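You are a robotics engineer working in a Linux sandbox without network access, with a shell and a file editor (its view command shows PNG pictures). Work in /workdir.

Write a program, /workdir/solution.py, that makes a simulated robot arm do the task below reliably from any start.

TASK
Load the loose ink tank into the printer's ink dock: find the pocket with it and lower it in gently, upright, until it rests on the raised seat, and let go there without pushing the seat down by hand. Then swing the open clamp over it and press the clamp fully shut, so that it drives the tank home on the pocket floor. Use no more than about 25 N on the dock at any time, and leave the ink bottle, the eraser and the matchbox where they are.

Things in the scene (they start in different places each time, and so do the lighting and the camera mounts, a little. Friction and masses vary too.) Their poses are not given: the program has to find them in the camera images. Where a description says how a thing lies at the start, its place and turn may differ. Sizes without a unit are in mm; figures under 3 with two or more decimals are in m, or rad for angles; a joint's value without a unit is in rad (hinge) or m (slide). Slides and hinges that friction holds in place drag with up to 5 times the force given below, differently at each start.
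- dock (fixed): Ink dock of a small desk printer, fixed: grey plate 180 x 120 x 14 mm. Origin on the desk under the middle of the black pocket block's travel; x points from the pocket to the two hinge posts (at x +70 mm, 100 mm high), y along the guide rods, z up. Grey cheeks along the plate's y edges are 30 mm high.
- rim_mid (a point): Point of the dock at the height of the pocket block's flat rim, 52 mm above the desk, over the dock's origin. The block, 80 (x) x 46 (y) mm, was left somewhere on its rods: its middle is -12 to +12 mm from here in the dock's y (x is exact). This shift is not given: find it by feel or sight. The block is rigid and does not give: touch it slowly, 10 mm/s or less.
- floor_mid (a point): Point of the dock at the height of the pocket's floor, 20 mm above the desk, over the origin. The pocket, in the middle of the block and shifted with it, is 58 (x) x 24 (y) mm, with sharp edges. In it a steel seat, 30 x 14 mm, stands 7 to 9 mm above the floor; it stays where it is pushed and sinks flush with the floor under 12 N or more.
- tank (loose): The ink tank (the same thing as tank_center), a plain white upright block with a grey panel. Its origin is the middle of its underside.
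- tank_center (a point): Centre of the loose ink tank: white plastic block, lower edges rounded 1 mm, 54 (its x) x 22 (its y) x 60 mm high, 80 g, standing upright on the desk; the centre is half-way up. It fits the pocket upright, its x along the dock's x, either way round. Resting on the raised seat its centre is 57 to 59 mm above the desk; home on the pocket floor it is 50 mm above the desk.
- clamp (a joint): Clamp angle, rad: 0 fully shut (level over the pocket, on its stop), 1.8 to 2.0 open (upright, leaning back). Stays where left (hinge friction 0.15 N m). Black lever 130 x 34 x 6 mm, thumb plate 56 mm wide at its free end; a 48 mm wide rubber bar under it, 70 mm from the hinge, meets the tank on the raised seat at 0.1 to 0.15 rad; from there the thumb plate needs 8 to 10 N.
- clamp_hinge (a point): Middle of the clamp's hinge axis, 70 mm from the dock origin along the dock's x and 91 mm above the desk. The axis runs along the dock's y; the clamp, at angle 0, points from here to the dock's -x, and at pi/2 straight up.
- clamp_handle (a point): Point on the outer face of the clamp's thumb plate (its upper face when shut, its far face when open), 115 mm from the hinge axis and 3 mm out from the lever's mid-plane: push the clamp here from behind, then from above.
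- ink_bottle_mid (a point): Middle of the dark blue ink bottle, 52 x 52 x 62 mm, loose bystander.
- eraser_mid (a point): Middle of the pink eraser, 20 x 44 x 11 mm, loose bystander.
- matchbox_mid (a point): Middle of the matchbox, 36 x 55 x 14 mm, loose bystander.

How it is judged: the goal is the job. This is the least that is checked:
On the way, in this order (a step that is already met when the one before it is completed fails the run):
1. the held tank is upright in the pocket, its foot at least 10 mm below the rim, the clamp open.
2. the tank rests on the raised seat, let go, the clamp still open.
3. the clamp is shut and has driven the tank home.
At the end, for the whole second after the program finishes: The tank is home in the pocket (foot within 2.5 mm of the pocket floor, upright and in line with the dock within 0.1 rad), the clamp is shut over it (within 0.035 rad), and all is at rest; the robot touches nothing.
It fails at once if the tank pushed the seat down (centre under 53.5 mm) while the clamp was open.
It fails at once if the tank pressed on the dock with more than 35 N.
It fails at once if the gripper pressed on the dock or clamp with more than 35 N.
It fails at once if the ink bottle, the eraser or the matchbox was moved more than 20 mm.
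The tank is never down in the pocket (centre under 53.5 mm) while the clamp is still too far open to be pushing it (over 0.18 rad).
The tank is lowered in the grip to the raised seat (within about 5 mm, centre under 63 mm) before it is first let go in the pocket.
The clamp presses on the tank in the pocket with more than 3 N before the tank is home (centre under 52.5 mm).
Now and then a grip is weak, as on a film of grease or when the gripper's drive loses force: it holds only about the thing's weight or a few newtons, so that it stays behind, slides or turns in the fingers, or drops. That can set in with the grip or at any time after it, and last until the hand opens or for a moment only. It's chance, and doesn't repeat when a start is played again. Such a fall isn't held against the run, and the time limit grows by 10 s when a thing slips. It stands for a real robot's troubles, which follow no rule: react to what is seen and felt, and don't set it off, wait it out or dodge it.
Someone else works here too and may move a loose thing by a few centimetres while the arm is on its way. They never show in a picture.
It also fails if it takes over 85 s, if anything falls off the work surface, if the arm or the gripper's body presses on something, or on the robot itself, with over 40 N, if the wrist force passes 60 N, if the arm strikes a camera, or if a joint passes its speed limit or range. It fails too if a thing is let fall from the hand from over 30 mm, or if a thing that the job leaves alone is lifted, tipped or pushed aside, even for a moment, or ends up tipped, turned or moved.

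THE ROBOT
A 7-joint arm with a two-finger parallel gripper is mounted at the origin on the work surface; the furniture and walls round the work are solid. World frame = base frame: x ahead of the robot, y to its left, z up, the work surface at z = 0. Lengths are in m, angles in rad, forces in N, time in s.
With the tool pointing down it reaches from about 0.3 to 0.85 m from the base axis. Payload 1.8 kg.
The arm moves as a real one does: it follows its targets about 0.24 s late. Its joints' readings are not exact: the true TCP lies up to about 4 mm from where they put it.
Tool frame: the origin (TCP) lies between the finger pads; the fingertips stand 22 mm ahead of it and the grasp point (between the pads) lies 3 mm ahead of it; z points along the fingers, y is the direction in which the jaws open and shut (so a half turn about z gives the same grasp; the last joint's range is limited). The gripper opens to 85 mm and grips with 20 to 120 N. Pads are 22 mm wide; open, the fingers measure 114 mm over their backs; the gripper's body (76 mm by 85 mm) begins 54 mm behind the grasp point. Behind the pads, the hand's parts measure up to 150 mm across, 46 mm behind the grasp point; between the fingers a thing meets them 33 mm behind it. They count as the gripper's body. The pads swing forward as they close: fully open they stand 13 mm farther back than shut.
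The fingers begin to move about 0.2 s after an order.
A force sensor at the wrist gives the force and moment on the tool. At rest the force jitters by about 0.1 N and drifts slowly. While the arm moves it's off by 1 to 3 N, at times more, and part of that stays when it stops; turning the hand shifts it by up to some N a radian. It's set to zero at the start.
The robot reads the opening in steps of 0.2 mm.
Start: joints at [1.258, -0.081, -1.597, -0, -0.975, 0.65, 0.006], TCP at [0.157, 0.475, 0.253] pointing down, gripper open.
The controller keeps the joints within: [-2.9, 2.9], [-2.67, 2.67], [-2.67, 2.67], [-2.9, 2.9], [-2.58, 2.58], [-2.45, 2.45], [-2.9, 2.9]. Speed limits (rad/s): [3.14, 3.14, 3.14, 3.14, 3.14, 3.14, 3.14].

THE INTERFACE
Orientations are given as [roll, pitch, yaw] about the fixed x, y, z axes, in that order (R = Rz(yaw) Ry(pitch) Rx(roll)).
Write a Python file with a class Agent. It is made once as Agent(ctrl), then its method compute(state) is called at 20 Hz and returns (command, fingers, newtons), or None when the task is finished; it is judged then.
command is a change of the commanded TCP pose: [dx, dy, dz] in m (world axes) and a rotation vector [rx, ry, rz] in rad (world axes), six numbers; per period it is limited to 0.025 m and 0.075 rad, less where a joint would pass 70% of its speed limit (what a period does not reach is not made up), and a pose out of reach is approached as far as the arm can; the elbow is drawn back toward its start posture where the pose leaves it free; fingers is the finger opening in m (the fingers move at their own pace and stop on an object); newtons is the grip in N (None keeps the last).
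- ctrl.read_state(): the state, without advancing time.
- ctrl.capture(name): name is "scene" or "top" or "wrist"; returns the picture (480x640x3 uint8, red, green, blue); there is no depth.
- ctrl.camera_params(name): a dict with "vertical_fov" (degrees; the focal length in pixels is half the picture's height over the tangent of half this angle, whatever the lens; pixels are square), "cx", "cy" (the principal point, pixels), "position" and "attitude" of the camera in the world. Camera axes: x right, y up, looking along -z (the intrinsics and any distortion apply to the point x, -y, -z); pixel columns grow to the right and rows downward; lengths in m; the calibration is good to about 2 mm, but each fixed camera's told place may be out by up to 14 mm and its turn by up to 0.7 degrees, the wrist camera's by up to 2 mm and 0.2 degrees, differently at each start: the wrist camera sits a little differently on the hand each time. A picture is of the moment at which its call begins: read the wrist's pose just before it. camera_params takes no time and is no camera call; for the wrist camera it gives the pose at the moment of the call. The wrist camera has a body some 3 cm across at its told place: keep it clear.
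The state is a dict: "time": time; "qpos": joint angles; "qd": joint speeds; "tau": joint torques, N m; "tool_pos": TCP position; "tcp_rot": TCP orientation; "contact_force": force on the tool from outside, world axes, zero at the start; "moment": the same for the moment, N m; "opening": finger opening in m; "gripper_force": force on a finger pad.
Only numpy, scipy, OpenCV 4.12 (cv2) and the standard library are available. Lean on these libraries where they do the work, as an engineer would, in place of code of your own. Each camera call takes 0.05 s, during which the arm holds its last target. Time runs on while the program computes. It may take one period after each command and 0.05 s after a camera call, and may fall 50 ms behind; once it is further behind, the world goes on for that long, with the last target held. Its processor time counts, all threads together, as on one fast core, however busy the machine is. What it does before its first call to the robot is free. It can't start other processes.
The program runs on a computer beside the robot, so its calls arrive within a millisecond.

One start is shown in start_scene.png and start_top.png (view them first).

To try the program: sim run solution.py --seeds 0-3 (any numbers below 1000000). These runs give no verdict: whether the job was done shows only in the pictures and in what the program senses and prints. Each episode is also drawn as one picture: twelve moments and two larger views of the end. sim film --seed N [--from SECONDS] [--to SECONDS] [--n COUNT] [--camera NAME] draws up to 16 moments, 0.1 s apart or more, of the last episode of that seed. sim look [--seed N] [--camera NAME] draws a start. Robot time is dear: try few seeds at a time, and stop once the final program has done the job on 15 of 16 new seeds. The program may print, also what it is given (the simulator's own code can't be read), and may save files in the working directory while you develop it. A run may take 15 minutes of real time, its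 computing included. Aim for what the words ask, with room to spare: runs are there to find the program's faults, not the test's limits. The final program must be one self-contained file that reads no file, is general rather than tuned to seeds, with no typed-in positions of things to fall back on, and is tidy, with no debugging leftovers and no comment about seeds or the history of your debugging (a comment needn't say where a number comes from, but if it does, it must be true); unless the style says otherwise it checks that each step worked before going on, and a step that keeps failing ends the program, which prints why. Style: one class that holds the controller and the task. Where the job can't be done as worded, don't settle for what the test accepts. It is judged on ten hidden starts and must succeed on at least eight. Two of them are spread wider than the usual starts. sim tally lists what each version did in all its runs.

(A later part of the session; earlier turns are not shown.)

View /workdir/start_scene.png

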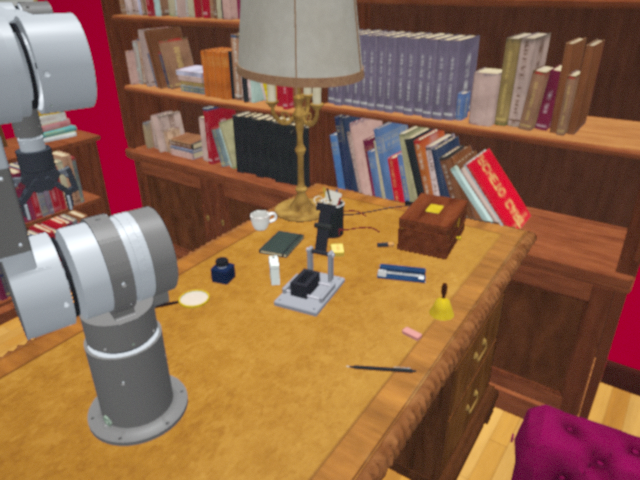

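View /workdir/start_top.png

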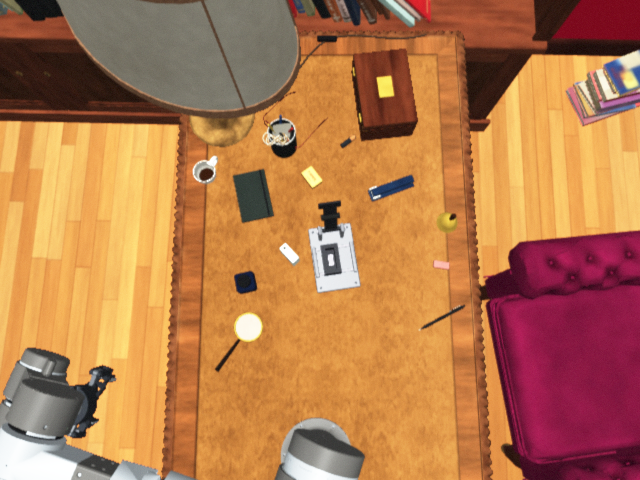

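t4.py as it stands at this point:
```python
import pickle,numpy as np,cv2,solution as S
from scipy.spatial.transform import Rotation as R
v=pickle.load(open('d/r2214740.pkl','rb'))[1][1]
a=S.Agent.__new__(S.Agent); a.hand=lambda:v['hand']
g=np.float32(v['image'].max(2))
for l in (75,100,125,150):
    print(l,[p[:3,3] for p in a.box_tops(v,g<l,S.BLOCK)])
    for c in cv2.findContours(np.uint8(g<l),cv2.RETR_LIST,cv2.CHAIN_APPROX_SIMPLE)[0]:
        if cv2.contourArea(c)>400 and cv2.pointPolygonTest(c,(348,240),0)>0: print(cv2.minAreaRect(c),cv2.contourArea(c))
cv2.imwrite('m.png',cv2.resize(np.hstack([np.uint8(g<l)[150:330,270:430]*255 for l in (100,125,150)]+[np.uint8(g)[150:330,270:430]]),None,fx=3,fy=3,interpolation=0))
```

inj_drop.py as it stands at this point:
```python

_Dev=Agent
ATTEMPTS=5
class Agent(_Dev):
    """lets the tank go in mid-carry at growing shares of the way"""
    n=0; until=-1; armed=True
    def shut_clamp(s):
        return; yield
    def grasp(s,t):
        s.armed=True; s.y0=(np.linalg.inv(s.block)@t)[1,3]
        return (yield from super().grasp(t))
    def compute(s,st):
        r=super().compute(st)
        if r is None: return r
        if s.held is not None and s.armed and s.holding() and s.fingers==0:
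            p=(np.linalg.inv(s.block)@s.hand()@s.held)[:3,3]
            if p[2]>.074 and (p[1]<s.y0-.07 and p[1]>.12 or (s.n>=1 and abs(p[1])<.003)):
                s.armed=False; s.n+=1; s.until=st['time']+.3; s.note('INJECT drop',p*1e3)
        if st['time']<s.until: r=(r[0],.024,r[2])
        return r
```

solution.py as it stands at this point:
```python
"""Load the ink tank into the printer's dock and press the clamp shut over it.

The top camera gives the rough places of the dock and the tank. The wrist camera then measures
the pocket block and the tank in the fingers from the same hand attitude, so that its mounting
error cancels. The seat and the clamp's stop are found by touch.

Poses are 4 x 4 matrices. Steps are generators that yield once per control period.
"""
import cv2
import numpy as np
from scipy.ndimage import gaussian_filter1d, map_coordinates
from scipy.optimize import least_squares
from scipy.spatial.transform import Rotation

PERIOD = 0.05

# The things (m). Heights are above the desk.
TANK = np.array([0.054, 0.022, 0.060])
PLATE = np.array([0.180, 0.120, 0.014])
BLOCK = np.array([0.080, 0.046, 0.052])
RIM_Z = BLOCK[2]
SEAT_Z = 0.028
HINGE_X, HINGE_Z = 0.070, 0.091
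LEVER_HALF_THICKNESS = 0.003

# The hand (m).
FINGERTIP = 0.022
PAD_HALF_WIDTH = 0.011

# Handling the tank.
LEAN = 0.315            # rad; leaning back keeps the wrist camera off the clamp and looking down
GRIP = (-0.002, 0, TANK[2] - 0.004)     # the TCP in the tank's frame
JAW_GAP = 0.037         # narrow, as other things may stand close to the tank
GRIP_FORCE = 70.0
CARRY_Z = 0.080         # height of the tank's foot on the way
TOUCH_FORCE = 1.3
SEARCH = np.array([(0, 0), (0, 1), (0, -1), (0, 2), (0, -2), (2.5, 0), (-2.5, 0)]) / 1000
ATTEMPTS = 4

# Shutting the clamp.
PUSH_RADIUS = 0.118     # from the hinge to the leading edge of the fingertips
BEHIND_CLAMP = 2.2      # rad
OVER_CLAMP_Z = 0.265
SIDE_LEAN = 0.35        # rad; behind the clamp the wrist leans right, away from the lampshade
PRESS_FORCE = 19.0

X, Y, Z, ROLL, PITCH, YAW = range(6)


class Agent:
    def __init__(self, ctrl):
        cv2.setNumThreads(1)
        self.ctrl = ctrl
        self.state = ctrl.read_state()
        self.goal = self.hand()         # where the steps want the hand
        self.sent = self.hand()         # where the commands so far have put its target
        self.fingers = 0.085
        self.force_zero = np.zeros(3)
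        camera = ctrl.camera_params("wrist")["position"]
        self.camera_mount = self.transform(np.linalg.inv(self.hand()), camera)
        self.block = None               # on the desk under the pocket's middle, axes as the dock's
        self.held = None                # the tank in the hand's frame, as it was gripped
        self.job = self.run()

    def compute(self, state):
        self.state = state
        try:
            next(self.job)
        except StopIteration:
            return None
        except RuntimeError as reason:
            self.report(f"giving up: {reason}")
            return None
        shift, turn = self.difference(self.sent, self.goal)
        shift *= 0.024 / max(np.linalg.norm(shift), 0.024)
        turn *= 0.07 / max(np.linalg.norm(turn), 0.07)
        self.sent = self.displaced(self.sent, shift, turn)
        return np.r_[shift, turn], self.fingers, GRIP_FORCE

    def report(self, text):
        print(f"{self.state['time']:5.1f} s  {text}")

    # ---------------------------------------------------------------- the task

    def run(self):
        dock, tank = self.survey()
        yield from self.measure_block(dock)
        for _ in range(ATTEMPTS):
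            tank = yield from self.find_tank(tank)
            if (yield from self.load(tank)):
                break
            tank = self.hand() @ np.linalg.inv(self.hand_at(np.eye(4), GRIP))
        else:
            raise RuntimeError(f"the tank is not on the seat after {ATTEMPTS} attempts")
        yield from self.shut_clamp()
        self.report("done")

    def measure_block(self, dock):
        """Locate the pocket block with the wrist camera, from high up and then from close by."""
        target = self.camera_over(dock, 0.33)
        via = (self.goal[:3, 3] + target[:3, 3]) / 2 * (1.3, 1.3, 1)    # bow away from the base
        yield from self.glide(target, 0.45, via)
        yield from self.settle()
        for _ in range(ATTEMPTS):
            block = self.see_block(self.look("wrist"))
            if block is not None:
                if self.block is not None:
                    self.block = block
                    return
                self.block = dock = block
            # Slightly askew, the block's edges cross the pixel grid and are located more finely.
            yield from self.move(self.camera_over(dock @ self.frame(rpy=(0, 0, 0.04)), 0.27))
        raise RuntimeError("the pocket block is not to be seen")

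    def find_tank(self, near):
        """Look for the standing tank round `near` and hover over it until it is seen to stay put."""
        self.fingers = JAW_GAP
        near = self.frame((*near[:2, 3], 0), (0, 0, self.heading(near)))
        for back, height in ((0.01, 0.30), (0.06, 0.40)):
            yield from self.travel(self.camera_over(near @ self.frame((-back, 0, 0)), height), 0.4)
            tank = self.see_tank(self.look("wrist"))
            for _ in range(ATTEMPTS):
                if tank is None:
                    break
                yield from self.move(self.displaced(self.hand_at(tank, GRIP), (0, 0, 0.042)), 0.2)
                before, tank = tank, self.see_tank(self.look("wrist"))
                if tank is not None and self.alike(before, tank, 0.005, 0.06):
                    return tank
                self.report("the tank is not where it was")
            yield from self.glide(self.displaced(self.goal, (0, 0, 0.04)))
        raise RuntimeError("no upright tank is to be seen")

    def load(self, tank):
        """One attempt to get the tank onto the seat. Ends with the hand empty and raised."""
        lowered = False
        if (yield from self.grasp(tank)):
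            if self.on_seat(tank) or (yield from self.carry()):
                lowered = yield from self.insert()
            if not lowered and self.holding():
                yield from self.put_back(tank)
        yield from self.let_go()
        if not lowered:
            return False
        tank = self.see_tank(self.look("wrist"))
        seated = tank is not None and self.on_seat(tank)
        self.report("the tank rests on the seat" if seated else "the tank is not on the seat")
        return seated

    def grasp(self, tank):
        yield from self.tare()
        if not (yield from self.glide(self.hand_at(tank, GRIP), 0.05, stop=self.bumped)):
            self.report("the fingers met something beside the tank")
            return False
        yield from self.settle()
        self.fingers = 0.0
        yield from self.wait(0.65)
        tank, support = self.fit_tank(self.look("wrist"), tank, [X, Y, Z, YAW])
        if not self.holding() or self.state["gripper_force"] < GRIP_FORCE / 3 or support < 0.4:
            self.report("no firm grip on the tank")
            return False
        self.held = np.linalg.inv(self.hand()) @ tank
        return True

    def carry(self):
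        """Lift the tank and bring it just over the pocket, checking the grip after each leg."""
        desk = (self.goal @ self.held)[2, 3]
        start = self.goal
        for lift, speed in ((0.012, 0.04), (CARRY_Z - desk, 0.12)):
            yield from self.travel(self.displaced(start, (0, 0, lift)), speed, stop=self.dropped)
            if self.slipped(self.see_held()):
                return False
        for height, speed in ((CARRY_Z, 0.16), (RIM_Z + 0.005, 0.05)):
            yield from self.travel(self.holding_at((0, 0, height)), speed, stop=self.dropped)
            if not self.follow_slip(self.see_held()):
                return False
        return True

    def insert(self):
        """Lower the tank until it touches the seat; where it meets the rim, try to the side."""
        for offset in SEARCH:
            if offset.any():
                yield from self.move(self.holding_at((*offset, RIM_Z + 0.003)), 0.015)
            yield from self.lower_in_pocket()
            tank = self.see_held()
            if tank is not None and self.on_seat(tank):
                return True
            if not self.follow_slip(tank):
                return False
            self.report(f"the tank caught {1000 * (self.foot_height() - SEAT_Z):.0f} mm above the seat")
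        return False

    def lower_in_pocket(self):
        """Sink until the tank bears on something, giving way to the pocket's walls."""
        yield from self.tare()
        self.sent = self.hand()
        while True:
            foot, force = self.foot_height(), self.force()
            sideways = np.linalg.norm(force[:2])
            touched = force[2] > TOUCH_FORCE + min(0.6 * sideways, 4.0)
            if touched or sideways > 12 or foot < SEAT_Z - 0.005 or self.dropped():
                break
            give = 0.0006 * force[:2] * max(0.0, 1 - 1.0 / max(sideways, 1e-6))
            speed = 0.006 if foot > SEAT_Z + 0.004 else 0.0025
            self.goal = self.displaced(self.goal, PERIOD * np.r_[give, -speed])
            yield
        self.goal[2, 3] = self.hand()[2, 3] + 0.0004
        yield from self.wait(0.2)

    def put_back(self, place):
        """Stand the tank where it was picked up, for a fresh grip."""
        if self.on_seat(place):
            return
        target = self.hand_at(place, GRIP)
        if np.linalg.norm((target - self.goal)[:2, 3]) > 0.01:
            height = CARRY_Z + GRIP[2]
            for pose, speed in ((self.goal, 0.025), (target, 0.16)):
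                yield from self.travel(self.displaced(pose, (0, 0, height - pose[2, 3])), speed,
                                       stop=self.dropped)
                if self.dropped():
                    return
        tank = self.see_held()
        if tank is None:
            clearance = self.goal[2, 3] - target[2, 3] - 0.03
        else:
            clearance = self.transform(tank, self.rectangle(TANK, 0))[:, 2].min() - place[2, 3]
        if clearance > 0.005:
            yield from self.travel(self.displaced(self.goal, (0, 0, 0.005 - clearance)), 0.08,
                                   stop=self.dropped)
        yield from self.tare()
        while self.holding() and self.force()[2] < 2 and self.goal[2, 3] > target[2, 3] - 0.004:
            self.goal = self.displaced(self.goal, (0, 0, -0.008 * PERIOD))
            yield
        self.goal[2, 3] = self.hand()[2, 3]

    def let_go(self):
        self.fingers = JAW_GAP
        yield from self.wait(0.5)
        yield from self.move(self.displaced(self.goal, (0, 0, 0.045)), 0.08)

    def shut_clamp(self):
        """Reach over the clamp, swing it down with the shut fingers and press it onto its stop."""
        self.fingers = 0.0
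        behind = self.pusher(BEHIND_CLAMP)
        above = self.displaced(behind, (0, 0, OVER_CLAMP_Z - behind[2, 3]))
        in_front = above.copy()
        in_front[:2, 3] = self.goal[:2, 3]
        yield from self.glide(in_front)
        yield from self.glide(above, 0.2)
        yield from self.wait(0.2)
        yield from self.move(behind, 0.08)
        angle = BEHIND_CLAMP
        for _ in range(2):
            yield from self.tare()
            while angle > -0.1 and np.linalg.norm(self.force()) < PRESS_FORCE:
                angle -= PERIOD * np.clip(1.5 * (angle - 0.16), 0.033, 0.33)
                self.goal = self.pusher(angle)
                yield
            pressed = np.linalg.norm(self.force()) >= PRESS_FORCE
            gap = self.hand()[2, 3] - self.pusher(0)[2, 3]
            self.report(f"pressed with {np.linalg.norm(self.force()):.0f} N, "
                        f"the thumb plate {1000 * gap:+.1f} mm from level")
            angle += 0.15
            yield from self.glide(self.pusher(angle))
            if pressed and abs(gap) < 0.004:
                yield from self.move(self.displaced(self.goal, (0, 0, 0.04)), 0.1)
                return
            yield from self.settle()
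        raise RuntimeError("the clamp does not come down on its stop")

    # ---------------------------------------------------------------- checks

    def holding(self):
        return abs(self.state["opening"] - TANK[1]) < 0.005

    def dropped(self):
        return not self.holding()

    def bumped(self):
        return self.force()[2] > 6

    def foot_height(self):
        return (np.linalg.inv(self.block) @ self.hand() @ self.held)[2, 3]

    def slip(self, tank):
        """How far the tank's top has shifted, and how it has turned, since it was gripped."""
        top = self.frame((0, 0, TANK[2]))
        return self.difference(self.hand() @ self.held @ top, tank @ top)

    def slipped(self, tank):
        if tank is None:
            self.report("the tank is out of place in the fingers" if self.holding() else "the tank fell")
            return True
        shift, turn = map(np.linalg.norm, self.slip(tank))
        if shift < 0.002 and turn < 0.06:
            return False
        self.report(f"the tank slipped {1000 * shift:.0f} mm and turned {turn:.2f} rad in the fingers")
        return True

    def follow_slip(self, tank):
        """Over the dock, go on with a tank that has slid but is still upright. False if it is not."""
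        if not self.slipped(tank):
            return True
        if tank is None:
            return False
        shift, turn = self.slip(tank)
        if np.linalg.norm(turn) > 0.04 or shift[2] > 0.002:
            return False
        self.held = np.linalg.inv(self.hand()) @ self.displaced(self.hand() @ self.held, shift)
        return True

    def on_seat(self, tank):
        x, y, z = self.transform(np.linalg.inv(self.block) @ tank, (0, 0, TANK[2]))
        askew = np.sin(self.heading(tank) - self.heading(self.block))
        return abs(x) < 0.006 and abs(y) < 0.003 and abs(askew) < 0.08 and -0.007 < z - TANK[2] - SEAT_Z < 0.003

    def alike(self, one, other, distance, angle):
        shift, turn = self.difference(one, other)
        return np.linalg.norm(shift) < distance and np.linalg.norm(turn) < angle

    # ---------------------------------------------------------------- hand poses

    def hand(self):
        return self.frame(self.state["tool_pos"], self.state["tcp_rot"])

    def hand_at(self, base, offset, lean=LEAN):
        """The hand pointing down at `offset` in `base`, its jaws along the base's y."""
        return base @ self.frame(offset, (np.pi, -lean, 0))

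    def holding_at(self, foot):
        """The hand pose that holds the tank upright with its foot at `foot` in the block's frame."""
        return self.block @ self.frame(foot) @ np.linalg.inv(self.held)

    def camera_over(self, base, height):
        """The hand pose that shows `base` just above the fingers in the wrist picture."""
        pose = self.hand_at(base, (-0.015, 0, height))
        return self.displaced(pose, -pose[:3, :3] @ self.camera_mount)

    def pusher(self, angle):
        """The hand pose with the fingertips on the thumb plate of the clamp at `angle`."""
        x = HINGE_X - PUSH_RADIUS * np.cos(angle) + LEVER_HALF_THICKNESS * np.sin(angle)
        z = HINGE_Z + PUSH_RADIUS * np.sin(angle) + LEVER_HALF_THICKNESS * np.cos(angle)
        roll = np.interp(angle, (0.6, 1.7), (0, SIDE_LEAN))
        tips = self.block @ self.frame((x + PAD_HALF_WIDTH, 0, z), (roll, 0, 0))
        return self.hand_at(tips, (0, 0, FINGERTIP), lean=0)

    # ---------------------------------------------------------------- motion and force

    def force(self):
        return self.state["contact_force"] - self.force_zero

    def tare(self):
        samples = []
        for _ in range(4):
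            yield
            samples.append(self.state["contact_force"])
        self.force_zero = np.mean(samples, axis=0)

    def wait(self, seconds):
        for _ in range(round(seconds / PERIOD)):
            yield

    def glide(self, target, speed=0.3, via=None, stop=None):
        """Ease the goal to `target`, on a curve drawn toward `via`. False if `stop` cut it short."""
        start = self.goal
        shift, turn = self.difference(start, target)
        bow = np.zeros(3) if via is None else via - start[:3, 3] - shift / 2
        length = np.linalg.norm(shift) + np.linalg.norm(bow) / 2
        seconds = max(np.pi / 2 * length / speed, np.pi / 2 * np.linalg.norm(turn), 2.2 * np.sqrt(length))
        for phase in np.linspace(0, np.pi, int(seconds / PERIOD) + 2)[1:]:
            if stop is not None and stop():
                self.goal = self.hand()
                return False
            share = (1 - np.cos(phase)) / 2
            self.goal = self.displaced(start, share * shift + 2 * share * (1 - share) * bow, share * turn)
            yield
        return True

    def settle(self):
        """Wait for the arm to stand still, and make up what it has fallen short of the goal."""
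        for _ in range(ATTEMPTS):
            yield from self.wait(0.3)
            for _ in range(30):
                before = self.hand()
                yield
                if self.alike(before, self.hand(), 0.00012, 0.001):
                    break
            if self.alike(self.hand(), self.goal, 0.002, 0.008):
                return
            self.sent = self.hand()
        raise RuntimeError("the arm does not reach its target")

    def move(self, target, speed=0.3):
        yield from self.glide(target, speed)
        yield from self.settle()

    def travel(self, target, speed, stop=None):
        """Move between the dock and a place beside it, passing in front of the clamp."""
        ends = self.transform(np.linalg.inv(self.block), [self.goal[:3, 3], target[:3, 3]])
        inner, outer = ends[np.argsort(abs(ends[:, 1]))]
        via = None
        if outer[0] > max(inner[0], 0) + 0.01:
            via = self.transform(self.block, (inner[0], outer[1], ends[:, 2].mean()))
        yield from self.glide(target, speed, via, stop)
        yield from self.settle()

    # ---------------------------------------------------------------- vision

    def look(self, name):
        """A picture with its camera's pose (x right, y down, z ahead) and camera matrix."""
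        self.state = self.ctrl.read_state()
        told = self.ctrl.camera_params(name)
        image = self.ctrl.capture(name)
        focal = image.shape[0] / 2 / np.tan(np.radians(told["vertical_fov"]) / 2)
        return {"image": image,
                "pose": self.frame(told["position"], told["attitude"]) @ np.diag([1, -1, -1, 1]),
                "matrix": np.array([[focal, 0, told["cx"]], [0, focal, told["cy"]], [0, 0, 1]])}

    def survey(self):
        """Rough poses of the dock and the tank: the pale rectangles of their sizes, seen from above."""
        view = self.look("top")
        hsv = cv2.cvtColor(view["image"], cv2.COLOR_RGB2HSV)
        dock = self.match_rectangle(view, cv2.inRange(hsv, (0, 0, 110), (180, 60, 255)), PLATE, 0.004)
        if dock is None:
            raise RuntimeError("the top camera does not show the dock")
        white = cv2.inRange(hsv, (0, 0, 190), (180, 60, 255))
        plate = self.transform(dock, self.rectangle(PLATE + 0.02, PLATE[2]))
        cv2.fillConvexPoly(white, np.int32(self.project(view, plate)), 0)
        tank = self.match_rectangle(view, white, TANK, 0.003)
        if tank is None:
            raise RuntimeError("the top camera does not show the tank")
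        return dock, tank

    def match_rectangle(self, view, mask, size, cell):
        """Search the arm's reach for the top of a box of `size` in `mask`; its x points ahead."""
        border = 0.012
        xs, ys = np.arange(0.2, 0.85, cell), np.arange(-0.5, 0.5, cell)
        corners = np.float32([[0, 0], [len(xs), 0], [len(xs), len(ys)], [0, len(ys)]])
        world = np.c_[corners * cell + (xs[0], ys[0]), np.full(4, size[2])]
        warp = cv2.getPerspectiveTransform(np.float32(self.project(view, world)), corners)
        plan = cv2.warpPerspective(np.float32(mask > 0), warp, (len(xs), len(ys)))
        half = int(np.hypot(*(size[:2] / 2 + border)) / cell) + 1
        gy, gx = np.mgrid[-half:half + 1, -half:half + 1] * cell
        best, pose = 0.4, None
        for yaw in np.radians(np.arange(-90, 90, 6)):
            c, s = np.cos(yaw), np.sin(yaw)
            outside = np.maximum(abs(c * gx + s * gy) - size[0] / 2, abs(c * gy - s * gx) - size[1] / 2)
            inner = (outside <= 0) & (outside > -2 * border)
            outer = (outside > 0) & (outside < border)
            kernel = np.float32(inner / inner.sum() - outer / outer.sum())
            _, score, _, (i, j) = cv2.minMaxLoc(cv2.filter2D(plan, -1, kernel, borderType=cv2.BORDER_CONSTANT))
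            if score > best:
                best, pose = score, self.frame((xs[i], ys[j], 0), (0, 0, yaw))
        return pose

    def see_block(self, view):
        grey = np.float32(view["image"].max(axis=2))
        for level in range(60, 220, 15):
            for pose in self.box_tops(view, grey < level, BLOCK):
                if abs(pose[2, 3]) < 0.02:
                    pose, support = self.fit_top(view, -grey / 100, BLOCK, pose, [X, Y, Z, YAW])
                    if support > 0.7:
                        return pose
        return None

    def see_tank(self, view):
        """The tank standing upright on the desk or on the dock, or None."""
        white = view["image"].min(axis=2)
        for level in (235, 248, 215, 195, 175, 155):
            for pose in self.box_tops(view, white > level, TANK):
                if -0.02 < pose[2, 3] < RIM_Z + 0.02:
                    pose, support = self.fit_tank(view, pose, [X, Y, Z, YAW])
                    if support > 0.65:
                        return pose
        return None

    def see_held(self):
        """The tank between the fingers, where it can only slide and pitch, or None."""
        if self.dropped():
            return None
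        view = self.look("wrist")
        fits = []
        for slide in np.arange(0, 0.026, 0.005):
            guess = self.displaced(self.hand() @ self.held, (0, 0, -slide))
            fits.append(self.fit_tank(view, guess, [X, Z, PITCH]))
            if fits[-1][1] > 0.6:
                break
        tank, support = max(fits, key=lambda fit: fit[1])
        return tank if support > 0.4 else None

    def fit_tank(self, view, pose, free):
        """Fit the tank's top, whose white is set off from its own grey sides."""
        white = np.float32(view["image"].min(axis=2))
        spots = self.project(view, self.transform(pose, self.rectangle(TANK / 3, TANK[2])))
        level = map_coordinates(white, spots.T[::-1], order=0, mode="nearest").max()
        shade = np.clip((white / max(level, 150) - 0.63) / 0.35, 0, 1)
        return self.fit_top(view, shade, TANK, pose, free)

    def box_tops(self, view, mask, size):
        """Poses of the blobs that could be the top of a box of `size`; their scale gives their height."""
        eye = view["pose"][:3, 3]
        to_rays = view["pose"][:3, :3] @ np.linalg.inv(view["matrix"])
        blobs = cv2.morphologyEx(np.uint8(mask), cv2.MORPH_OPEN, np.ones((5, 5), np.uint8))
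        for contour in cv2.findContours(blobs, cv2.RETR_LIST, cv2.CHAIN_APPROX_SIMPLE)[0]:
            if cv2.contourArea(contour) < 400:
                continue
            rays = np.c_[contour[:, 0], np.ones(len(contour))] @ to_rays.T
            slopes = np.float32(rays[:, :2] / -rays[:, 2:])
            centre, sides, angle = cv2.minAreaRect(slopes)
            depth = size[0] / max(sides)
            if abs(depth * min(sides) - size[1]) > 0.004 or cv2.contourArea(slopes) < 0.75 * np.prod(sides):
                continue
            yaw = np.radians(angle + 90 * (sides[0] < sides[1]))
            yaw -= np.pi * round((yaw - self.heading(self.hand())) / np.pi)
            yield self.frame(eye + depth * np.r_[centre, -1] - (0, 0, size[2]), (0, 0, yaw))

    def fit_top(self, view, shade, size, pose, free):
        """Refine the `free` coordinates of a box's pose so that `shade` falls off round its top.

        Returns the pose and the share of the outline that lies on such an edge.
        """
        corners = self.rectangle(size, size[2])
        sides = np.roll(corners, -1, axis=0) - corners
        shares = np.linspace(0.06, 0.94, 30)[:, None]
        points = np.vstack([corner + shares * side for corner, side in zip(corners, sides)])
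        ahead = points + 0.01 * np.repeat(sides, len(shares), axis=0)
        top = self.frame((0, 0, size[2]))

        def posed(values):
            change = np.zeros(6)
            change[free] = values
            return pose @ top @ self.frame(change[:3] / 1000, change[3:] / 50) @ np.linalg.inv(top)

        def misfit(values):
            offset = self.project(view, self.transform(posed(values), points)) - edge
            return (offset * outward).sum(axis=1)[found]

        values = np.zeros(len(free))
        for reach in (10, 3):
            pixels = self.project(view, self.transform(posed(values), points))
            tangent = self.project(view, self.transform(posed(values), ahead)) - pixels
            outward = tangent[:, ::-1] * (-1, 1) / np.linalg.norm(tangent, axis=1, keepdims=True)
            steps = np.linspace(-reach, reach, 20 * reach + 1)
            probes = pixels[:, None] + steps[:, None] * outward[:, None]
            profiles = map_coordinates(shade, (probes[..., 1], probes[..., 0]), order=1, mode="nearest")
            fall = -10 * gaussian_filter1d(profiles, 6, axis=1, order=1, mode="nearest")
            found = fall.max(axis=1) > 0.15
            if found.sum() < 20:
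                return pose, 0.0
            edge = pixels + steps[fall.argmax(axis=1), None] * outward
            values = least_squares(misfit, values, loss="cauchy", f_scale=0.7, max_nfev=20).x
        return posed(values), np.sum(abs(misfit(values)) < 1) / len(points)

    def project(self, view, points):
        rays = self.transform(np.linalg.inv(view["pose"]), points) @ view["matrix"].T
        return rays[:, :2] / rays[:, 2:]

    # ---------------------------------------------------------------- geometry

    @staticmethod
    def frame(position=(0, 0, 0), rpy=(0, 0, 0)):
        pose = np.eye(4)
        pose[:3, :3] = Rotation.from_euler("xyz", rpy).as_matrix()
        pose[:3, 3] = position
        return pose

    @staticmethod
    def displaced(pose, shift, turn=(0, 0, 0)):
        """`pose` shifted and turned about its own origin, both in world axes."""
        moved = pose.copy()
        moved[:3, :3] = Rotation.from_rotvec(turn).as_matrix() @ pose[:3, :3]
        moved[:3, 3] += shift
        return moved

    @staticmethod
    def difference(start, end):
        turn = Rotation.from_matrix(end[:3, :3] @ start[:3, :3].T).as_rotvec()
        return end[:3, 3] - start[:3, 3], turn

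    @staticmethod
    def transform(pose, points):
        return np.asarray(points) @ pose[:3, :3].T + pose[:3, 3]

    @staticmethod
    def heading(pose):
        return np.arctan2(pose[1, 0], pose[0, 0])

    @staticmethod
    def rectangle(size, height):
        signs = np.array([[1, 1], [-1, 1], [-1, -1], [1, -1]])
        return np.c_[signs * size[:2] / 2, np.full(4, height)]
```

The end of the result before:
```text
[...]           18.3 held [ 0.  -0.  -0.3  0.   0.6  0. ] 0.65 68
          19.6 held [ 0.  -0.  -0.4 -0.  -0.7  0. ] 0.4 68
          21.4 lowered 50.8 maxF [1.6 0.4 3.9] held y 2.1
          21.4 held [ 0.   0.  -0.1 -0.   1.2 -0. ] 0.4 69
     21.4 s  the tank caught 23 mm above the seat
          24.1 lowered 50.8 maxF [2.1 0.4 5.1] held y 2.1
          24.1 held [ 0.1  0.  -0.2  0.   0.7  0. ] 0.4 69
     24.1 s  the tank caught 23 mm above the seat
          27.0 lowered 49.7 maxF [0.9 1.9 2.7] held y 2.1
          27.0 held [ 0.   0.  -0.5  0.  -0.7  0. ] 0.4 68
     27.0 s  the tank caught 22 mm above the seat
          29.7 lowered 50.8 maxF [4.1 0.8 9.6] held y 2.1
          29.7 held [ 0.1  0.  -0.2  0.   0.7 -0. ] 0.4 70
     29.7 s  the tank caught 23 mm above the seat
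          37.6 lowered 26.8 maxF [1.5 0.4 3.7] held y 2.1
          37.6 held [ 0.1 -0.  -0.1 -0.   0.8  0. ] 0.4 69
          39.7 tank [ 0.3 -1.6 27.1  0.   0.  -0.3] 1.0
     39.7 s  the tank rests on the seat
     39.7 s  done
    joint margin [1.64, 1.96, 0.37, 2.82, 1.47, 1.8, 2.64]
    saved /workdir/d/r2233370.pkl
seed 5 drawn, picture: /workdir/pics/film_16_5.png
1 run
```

```bash
cd /workdir; python3 -c "
import pickle,cv2,numpy as np
def g(f,ts):
    v=pickle.load(open(f,'rb'))[1]
    return np.hstack([min(v,key=lambda x:abs(x['t']-t))['image'] for t in ts])
cv2.imwrite('m.png',np.vstack([g('d/r2229586.pkl',(23.4,25.6,28.4)),g('d/r2227662.pkl',(21.5,23.6,25.9)),g('d/r2233370.pkl',(6.8,8.7,19.6))])[...,::-1])"; sim film --seed 3 --from 16.8 --to 18.3 --n 8 --camera wrist
```

View /workdir/m.png

```text
picture: /workdir/pics/part_2_3.png
```

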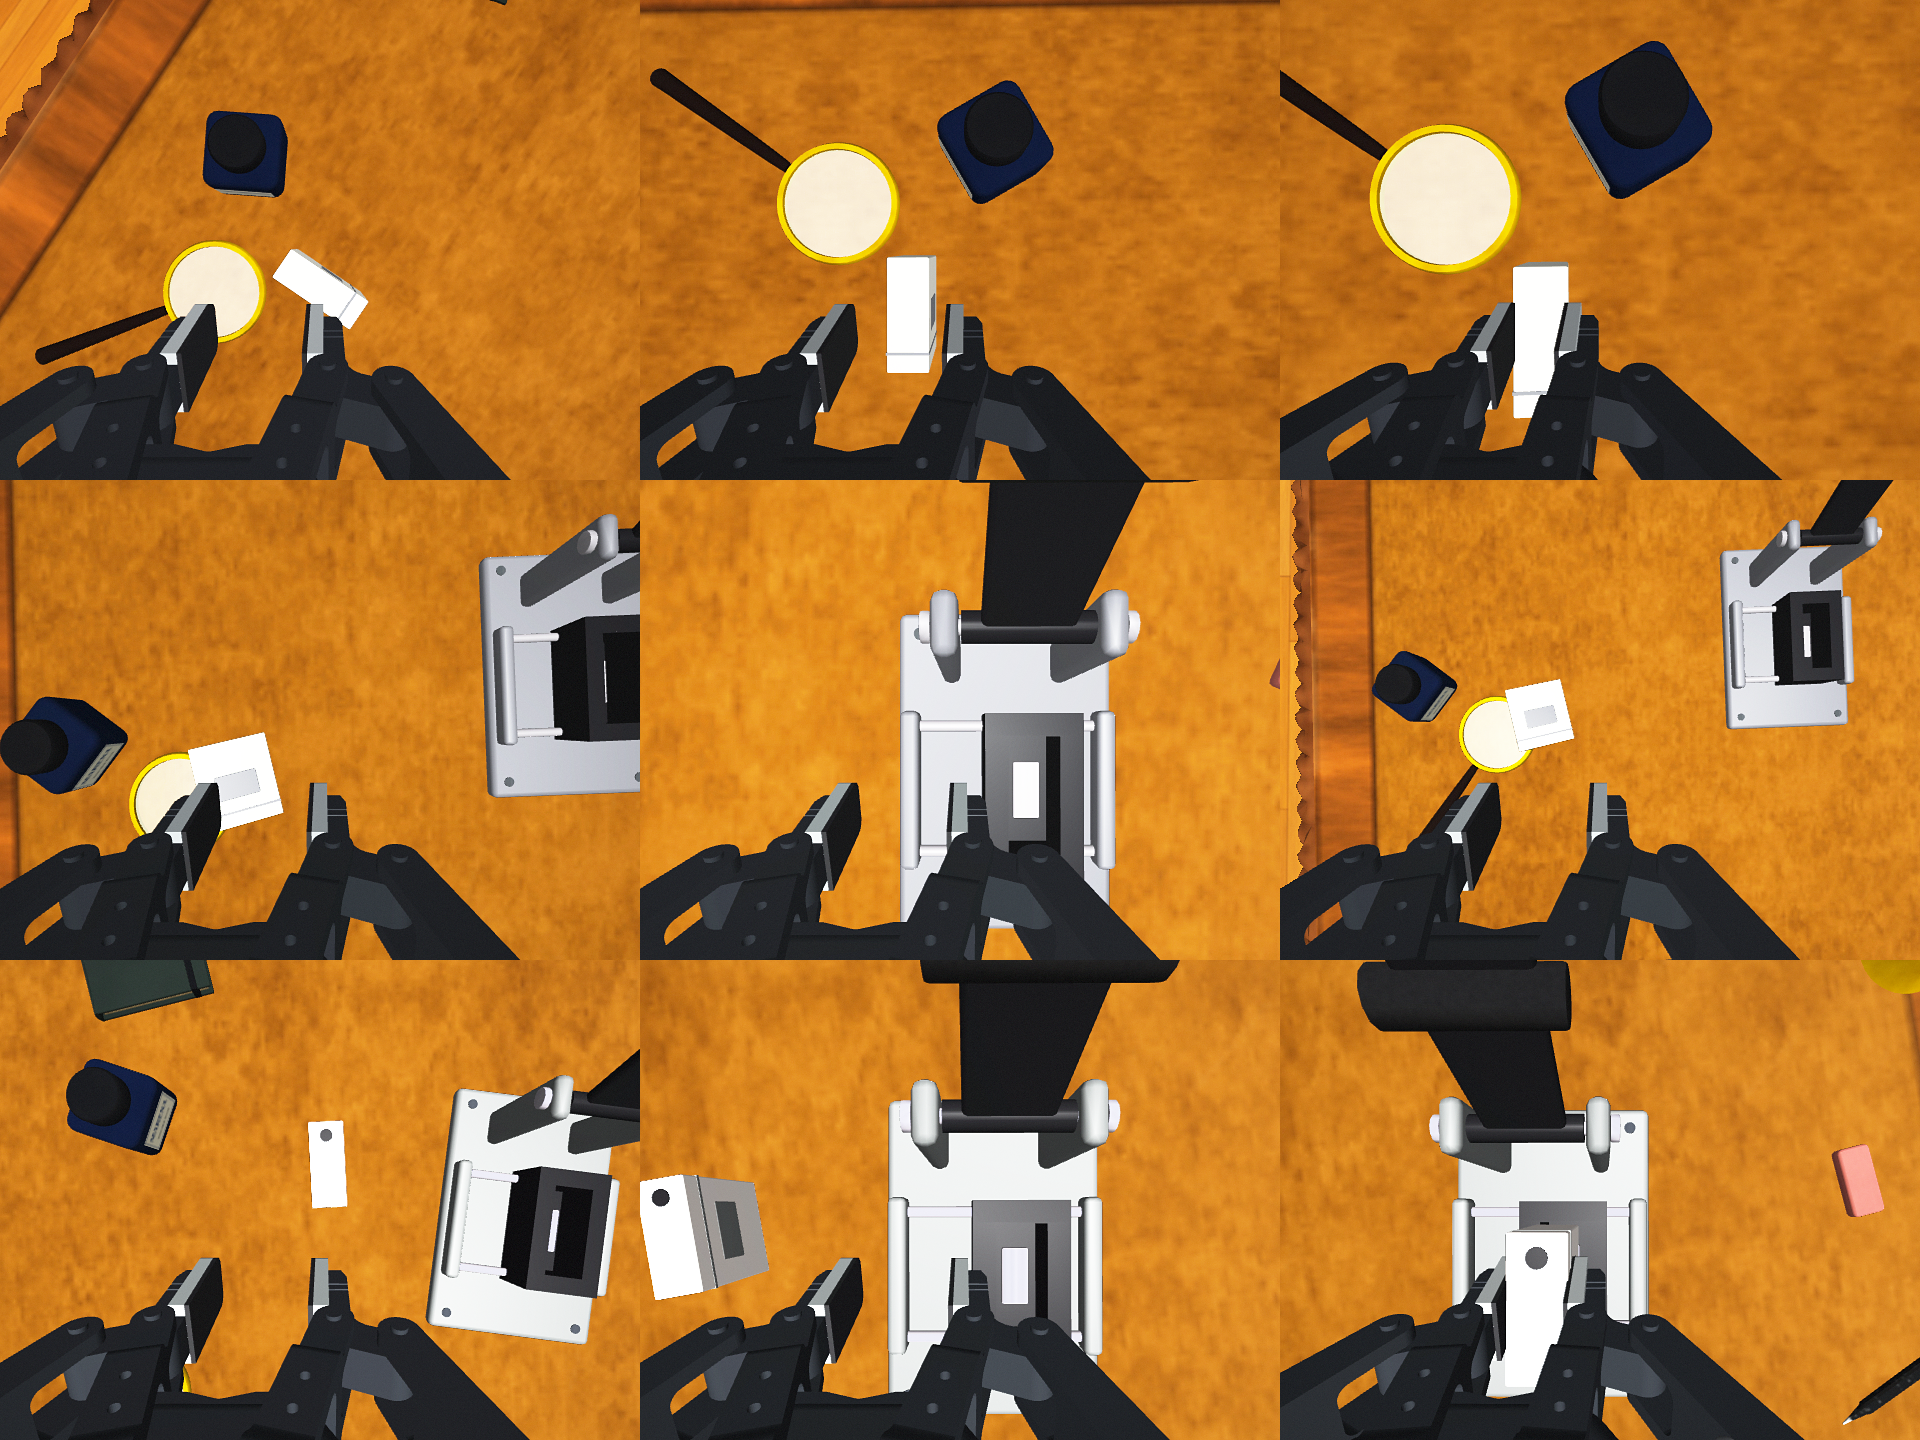

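```bash
cd /workdir; python3 - <<'E'
s=open('solution.py').read()
def rep(a,b):
    global s
    assert s.count(a)==1,a
    s=s.replace(a,b)
rep('''PLATE = np''','''TANK_SPOT_X = 0.018     # the dark round spot on its top
PLATE = np''')
rep('''                    if support > 0.65:
                        return pose
        return None
''','''                    if support > 0.65 and self.has_spot(view, pose):
                        return pose
        return None

    def has_spot(self, view, tank):
        """Only the tank's top is white with a dark spot near one end."""
        spots = [(x * TANK_SPOT_X, 0, TANK[2]) for x in (-1, 0, 1)]
        one, middle, other = self.whiteness(view, self.transform(tank, spots))
        return min(one, other) < 0.8 * min(middle, max(one, other))

    def whiteness(self, view, points):
        white = np.float32(view["image"].min(axis=2))
        return map_coordinates(white, self.project(view, points).T[::-1], order=1, mode="nearest")
''')
rep('''        white = np.float32(view["image"].min(axis=2))
        spots = self.project(view, self.transform(pose, self.rectangle(TANK / 3, TANK[2])))
        level = map_coordinates(white, spots.T[::-1], order=0, mode="nearest").max()
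        shade = np.clip((white / max(level, 150) - 0.63) / 0.35, 0, 1)
''','''        level = self.whiteness(view, self.transform(pose, self.rectangle(TANK / 3, TANK[2]))).max()
        shade = np.clip((view["image"].min(axis=2) / max(level, 150) - SH0) / SH1, 0, 1)
''')
rep("X, Y, Z, ROLL","SH0,SH1=.63,.35\nX, Y, Z, ROLL")
open('solution.py','w').write(s)
E
cat > t5.py <<'E'
import pickle,numpy as np,cv2,glob,solution as S
from scipy.spatial.transform import Rotation as R
np.set_printoptions(precision=2,suppress=True,linewidth=200)
V=[]
for f in sorted(glob.glob('d/r*.pkl')):
    l,vs,_=pickle.load(open(f,'rb'))
    for v in vs:
        if v['name']=='wrist' and v.get('held') is not None:
            st=min(l,key=lambda s:abs(s['time']-v['t']))
            if abs(st['opening']-.022)<.003 and '2229586' not in f and not('2216155' in f and 16<v['t']<30): V.append((f,v))
a=S.Agent.__new__(S.Agent); a.state={'opening':.022}
v=[v for f,v in V if '2233370' in f][3]; print(v['image'].min(2)[255:285:2,235],v['image'].min(2)[290,215:235],v['image'].min(2)[280,280:305],v['image'].min(2)[415:435,240])
for S.SH0,S.SH1 in ((.63,.35),(.8,.19),(.88,.11),(.92,.07)):
    out=[]
    for f,v in V:
        a.hand=lambda:v['hand']; a.held=v['held']
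        p,s=a.fit_tank(v,v['hand']@v['held'],[0,2,4]); sh,tu=a.slip(p); out.append((s,np.linalg.norm(sh)*1e3,sh[2]*1e3,np.linalg.norm(tu)*57))
    out=np.array(out); print(S.SH0,len(out),out.min(0),out.mean(0),out.max(0),np.sort(out[:,0])[:12])
E
python3 t5.py
```

```text
[235 240 236 238 237 237 237 243 104 255 255 255 255 255 255] [236 236 234 236 236 236 237 236 236 240 168 255 255 255 255 255 255 255 255 255] [255 255 255 255 255 255 255 255 161 139 213 128 146 146 145 146 146 147 135 117 118 120 117 117 118] [255 255 255 255 255 255 255 255 255 255 255 254 229 232 232 231 232 234 233 180]
0.63 58 [ 0.44  0.02 -0.25  0.02] [0.69 0.22 0.08 0.66] [0.73 2.16 2.15 8.14] [0.44 0.45 0.53 0.53 0.53 0.57 0.65 0.65 0.67 0.68 0.68 0.68]
0.8 58 [ 0.58  0.01 -0.47  0.  ] [ 0.7   0.2  -0.12  0.4 ] [0.73 0.47 0.47 1.27] [0.58 0.58 0.59 0.59 0.62 0.62 0.66 0.66 0.67 0.67 0.67 0.67]
0.88 58 [ 0.58  0.03 -0.55  0.01] [ 0.68  0.26 -0.21  0.38] [0.73 0.55 0.23 0.88] [0.58 0.58 0.58 0.6  0.6  0.6  0.6  0.62 0.62 0.62 0.63 0.64]
0.92 58 [ 0.58  0.03 -0.66  0.01] [ 0.68  0.31 -0.26  0.43] [0.73 0.69 0.11 0.9 ] [0.58 0.6  0.6  0.61 0.61 0.61 0.62 0.62 0.62 0.62 0.63 0.63]
```

```bash
cd /workdir; sed -i '/^SH0,SH1/d; s/- SH0) \/ SH1/- 0.8) \/ 0.19/; s/if fits\[-1\]\[1\] > 0.6:/if fits[-1][1] > 0.55:/' solution.py
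cat > t6.py <<'E'
import pickle,numpy as np,cv2,glob,solution as S
np.set_printoptions(precision=0,suppress=True,linewidth=200)
a=S.Agent.__new__(S.Agent)
for f in ('d/r2229586.pkl','d/r2227662.pkl','d/r2233370.pkl','d/r2216155.pkl','d/r2214740.pkl'):
    l,vs,_=pickle.load(open(f,'rb')); print(f)
    for v in vs[3:]:
        st=min(l,key=lambda s:abs(s['time']-v['t']))
        if st['opening']>.03:
            a.hand=lambda:v['hand']; r=a.see_tank(v); print('  ',round(v['t'],1),None if r is None else (np.linalg.inv(v['block'])@r)[:3,3]*1e3,end='')
    print()
E
python3 t6.py; cat solution.py devtail.py > dev.py; sim run dev.py --seeds 100-107 | grep -v -E 'held \[ ?-?0\.[0-9 ] +-?0\.[0-9 ] +-?0\.| block \[|drawn'
```

```text
d/r2229586.pkl
   8.8 [150. 526.  -2.]   10.2 [149. 526.  -2.]   23.4 None   25.6 [ -9. 376.  12.]   31.9 [-12. 371.  16.]   33.2 [ -8. 375.  14.]   34.0 [ -8. 376.  13.]   39.9 [-14. 371.  16.]   41.2 [ -8. 375.  13.]   42.1 [ -8. 375.  12.]   48.0 [-11. 371.  16.]   49.5 [ -7. 375.  12.]   50.1 [ -7. 375.  12.]   54.8 [ -8. 376.  13.]
d/r2227662.pkl
   7.6 [ 41. 347.  -2.]   9.0 [ 40. 347.  -2.]   21.5 None   23.6 None   25.9 None   28.3 None   28.8 None
d/r2233370.pkl
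   6.8 [ 24. 157.  -1.]   8.7 [ 23. 158.  -2.]   10.3 [ 24. 157.  -1.]   39.7 [ 0. -2. 27.]   39.7 [ 0. -2. 26.]
d/r2216155.pkl
   7.2 [-54. 104.  -1.]   8.8 [-55. 105.  -1.]   25.2 [-56. 103.  -1.]   26.7 [-57. 104.  -2.]   44.4 [ 0. -0. 27.]
d/r2214740.pkl
   6.0 None   7.6 [-102.   92.   -4.]   9.1 [-103.   92.   -2.]   26.6 [ 0.  0. 27.]
seed 100: ran (48.44 s, 0.09 s of it while the program computed)
  peaks (forces smoothed over 0.04 s; joint_speed as a share of its limit): {'wrist_N': 20.01, 'joint_speed': 0.34}
  printed:
          7.5 tank [ 39.  239.9  -4.1   0.    0.   50.6] 1.0
          9.1 tank [ 38.5 239.7  -2.1   0.    0.   50.6] 1.0
          25.9 lowered 26.6 maxF [1.5 0.6 3.5] held y 1.3
          27.9 tank [ 0.1  0.7 26.2  0.   0.  -0.7] 1.0
     27.9 s  the tank rests on the seat
     45.5 s  pressed with 19 N, the thumb plate +0.0 mm from level
     47.1 s  done
    joint margin [1.64, 1.88, 0.33, 2.56, 1.41, 1.65, 2.18]
    saved /workdir/d/r2245106.pkl
seed 101: ran (48.15 s, 0.1 s of it while the program computed)
  peaks (forces smoothed over 0.04 s; joint_speed as a share of its limit): {'wrist_N': 21.8, 'joint_speed': 0.29}
  printed:
          7.0 tank [  4.7 318.3  -2.    0.    0.   14.4] 1.0
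          8.6 tank [  4.  318.5  -1.8   0.    0.   14.4] 1.0
          12.5 held [ 0. -0.  0.  0.  0. -0.] 0.72 68
          14.1 held [ 0. -0.  0.  0. -0.  0.] 0.72 68
          25.3 lowered 27.9 maxF [1.4 0.4 3.4] held y 1.7
          27.3 tank [ 0.   0.7 26.8  0.   0.  -0.4] 1.0
     27.3 s  the tank rests on the seat
     45.2 s  pressed with 20 N, the thumb plate -0.3 mm from level
     46.8 s  done
    joint margin [1.64, 2.12, 0.55, 2.56, 1.59, 1.48, 2.49]
    saved /workdir/d/r2244976.pkl
seed 102: ran (50.2 s, 0.1 s of it while the program computed)
  peaks (forces smoothed over 0.04 s; joint_speed as a share of its limit): {'wrist_N': 20.08, 'joint_speed': 0.62}; upsets: ['tank was moved 26 mm at 1.5 s']
  printed:
          8.0 tank [-73.  394.3  -2.7   0.    0.  -23.5] 1.0
          9.4 tank [-73.6 394.8  -0.9   0.    0.  -23.5] 0.99
          27.3 lowered 26.6 maxF [1.1 0.6 3.2] held y 1.3
          29.3 tank [-0.1  0.6 25.2  0.   0.  -0.3] 1.0
     29.3 s  the tank rests on the seat
     47.3 s  pressed with 19 N, the thumb plate +1.7 mm from level
     48.9 s  done
    joint margin [1.64, 1.95, 0.34, 2.55, 1.44, 1.56, 1.42]
    saved /workdir/d/r2245164.pkl
seed 103: ran (52.6 s, 0.1 s of it while the program computed)
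  peaks (forces smoothed over 0.04 s; joint_speed as a share of its limit): {'wrist_N': 19.46, 'joint_speed': 0.57}; upsets: ['tank was moved 18 mm at 6.8 s']
  printed:
          8.8 tank [119.6 420.   -0.8   0.    0.  -21.7] 1.0
          10.4 tank [118.5 421.   -1.6   0.    0.  -21.4] 1.0
          14.4 held [-0. -0.  0.  0. -0. -0.] 0.73 70
          30.1 lowered 26.2 maxF [1.7 0.5 4.2] held y 2.4
          32.1 tank [-0.1  0.2 24.9  0.   0.  -0.4] 1.0
     32.1 s  the tank rests on the seat
     49.7 s  pressed with 19 N, the thumb plate +0.8 mm from level
     51.2 s  done
    joint margin [1.64, 2.0, 0.38, 2.62, 1.47, 1.31, 1.87]
    saved /workdir/d/r2245385.pkl
seed 104: ran (49.54 s, 0.09 s of it while the program computed)
  peaks (forces smoothed over 0.04 s; joint_speed as a share of its limit): {'wrist_N': 19.88, 'joint_speed': 0.4}
  printed:
          7.7 tank [-145.   251.8   -2.6    0.     0.   -17.7] 1.0
          9.2 tank [-146.1  252.1   -2.5    0.     0.   -17.5] 1.0
          26.6 lowered 26.7 maxF [1.7 0.4 4. ] held y 1.0
          28.6 tank [ 0.2  0.4 26.6  0.   0.  -0.6] 1.0
     28.6 s  the tank rests on the seat
     46.6 s  pressed with 19 N, the thumb plate -0.5 mm from level
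     48.2 s  done
    joint margin [1.64, 2.17, 0.66, 2.55, 1.6, 1.57, 1.36]
    saved /workdir/d/r2249414.pkl
seed 105: ran (47.34 s, 0.09 s of it while the program computed)
  peaks (forces smoothed over 0.04 s; joint_speed as a share of its limit): {'wrist_N': 19.77, 'joint_speed': 0.29}; upsets: ['tank was moved 29 mm at 1.9 s']
  printed:
          6.9 tank [ 11.  212.6  -2.    0.    0.    3.1] 1.0
          8.5 tank [  9.8 212.6  -1.9   0.    0.    3.1] 1.0
          24.6 lowered 26.4 maxF [1.  0.3 2.7] held y 3.4
          26.6 tank [-0.   0.  25.1  0.   0.  -0.5] 1.0
     26.6 s  the tank rests on the seat
     44.4 s  pressed with 19 N, the thumb plate -0.3 mm from level
     46.0 s  done
    joint margin [1.64, 2.1, 0.58, 2.55, 1.6, 1.47, 2.27]
    saved /workdir/d/r2249405.pkl
seed 106: ran (49.94 s, 0.09 s of it while the program computed)
  peaks (forces smoothed over 0.04 s; joint_speed as a share of its limit): {'wrist_N': 20.38, 'joint_speed': 0.35}
  printed:
          7.7 tank [-27.  379.6  -2.    0.    0.    8.2] 1.0
          9.2 tank [-27.9 379.4  -1.7   0.    0.    8.2] 1.0
          27.1 lowered 25.6 maxF [1.9 0.5 4.2] held y 1.8
          29.1 tank [ 0.1  0.4 24.6  0.   0.  -0.4] 1.0
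     29.1 s  the tank rests on the seat
     47.0 s  pressed with 19 N, the thumb plate -0.8 mm from level
     48.6 s  done
    joint margin [1.64, 2.13, 0.5, 2.56, 1.53, 1.46, 2.22]
    saved /workdir/d/r2249627.pkl
seed 107: ran (48.59 s, 0.09 s of it while the program computed)
  peaks (forces smoothed over 0.04 s; joint_speed as a share of its limit): {'wrist_N': 19.42, 'joint_speed': 0.64}
  printed:
          8.5 tank [-21.5 166.8  -1.2   0.    0.  -55. ] 1.0
          9.9 tank [-22.4 167.6  -1.2   0.    0.  -54.9] 1.0
          26.2 lowered 25.4 maxF [1.4 0.4 3.5] held y 1.9
          28.2 tank [ 0.2  0.4 25.   0.   0.  -0.6] 1.0
     28.2 s  the tank rests on the seat
     45.7 s  pressed with 19 N, the thumb plate +0.9 mm from level
     47.2 s  done
    joint margin [1.64, 2.01, 0.4, 2.56, 1.49, 1.52, 1.37]
    saved /workdir/d/r2249709.pkl
8 run
```

```bash
cd /workdir; python3 - <<'E'
s=open('solution.py').read()
def rep(a,b,n=1):
    global s
    assert s.count(a)==n,(a,s.count(a))
    s=s.replace(a,b)
rep('''        spots = [(x * TANK_SPOT_X, 0, TANK[2]) for x in (-1, 0, 1)]
        one, middle, other = self.whiteness(view, self.transform(tank, spots))
''','''        patch = self.rectangle(np.array([0.003, 0.002]), TANK[2])
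        one, middle, other = (self.whiteness(view, self.transform(tank, patch + (x, 0, 0))).max()
                              for x in (-TANK_SPOT_X, 0, TANK_SPOT_X))
''')
rep("-0.007 < z - TANK[2] - SEAT_Z < 0.003","z - TANK[2] < SEAT_Z + 0.003")
rep('''        return abs(x) < 0.006 and abs(y) < 0.003 and abs(askew) < 0.08 and z - TANK[2] < SEAT_Z + 0.003
''','''        in_pocket = abs(x) < 0.006 and abs(y) < 0.003 and abs(askew) < 0.08
        return in_pocket and z - TANK[2] < SEAT_Z + 0.003
''')
rep("foot < SEAT_Z - 0.005","foot < SEAT_Z - 0.006")
rep('''        self.job = self.run()
''','''        self.grip = np.array(GRIP)
        self.job = self.run()
''')
rep("self.hand_at(tank, GRIP)","self.hand_at(tank, self.grip)",2)
rep("self.hand_at(place, GRIP)","self.hand_at(place, self.grip)")
rep('''        self.held = np.linalg.inv(self.hand()) @ tank
        return True
''','''        self.held = np.linalg.inv(self.hand()) @ tank
        self.grip[1] = np.linalg.inv(self.held)[1, 3]   # where the camera sees the jaws' middle
        return True
''')
open('solution.py','w').write(s)
import pickle,glob,numpy as np
for f in sorted(glob.glob('d/r*.pkl')):
    l=pickle.load(open(f,'rb'))[0]
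    w=[round(x['time'],1) for i,x in enumerate(l) if i>10 and all(y['fingers']==0 for y in l[i-10:i+1]) and abs(x['opening']-.022)<.003 and x['gripper_force']<50]
    if w: print(f,w)
E
python3 t6.py | head -6
cat > inj_drop.py <<'E'

_Dev=Agent
class Agent(_Dev):
    n=0; until=-1
    def compute(s,st):
        r=super().compute(st)
        if r is None: return r
        if s.held is not None and s.holding() and s.fingers==0 and s.n<len(PLAN) and st['time']>s.until+2:
            p=(np.linalg.inv(s.block)@s.hand()@s.held)[:3,3]
            if PLAN[s.n](p):
                s.n+=1; s.until=st['time']+.3; s.note('INJECT drop',p*1e3)
        if st['time']<s.until: r=(r[0],.024,r[2])
        return r
E
(cat solution.py devtail.py inj_drop.py; echo "PLAN=[lambda p:p[2]>.04, lambda p: abs(p[1])<.002 and p[2]<.042]") > dev.py;  (cat solution.py devtail.py inj_drop.py; echo "PLAN=[lambda p: abs(p[1])<.001 and p[2]<.075]") > dev2.py; (sim run dev.py --seeds 6; sim run dev2.py --seeds 7) | grep -v -E 'held \[ ?-?0\.[0-9 ] +-?0\.[0-9 ] +-?0\.| block \['
```

```text
d/r2216155.pkl [15.9, 15.9, 16.0]
d/r2227662.pkl [17.1, 17.1, 17.2, 17.2, 17.3, 17.3]
d/r2229586.pkl [18.9, 18.9, 19.0, 19.1, 19.1, 19.1]
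d/r2229586.pkl
   8.8 [150. 526.  -2.]   10.2 [149. 526.  -2.]   23.4 None   25.6 None   31.9 None   33.2 None   34.0 None   39.9 None   41.2 None   42.1 None   48.0 None   49.5 None   50.1 None   54.8 None
d/r2227662.pkl
   7.6 [ 41. 347.  -2.]   9.0 [ 40. 347.  -2.]   21.5 None   23.6 None   25.9 None   28.3 None   28.8 None
d/r2233370.pkl
   6.8 [ 24. 157.  -1.]   8.7 [ 23. 158.  -2.]   10.3 [ 24. 157.  -1.]   39.7 [ 0. -2. 27.]   39.7 [ 0. -2. 26.]
seed 6: ran (21.09 s, 0.09 s of it while the program computed)
  peaks (forces smoothed over 0.04 s; joint_speed as a share of its limit): {'wrist_N': 2.56, 'joint_speed': 0.57}
  printed:
          7.3 tank [ 59.  177.7  -1.1   0.    0.  -35.5] 1.0
          8.8 tank [ 58.3 177.9  -2.    0.    0.  -35.6] 1.0
          13.3 INJECT drop [ 56.8 176.4  43.5]
          14.2 held None 0.71 0
     14.2 s  the tank fell
          17.4 tank None 0.71
          19.2 tank None 0.71
     19.7 s  giving up: no upright tank is to be seen
    joint margin [1.64, 2.09, 0.43, 2.57, 1.55, 1.8, 1.48]
    saved /workdir/d/r2256113.pkl
seed 6 drawn, picture: /workdir/pics/film_25_6.png
1 run
seed 7: ran (50.89 s, 0.09 s of it while the program computed)
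  peaks (forces smoothed over 0.04 s; joint_speed as a share of its limit): {'wrist_N': 19.57, 'joint_speed': 0.51}
  printed:
          7.8 tank [-45.3 381.7  -0.8   0.    0.   -7.8] 1.0
          9.3 tank [-46.  381.6  -1.1   0.    0.   -7.7] 1.0
          19.6 INJECT drop [ 2.  -0.7 72.6]
          20.3 held None 0.65 0
     20.3 s  the tank fell
          23.5 tank [ 0.6  0.3 27.1  0.   0.  -0.1] 1.0
          24.9 tank [ 0.3  0.5 26.4  0.   0.  -0.2] 1.0
          28.3 lowered 27.0 maxF [0.8 1.6 2.6] held y 1.0
          30.3 tank [ 0.5  1.  26.4  0.   0.  -0.2] 1.0
     30.3 s  the tank rests on the seat
     48.0 s  pressed with 19 N, the thumb plate -0.2 mm from level
     49.5 s  done
    joint margin [1.64, 1.97, 0.38, 2.57, 1.46, 1.55, 1.7]
    saved /workdir/d/r2261039.pkl
seed 7 drawn, picture: /workdir/pics/film_26_7.png
1 run
```

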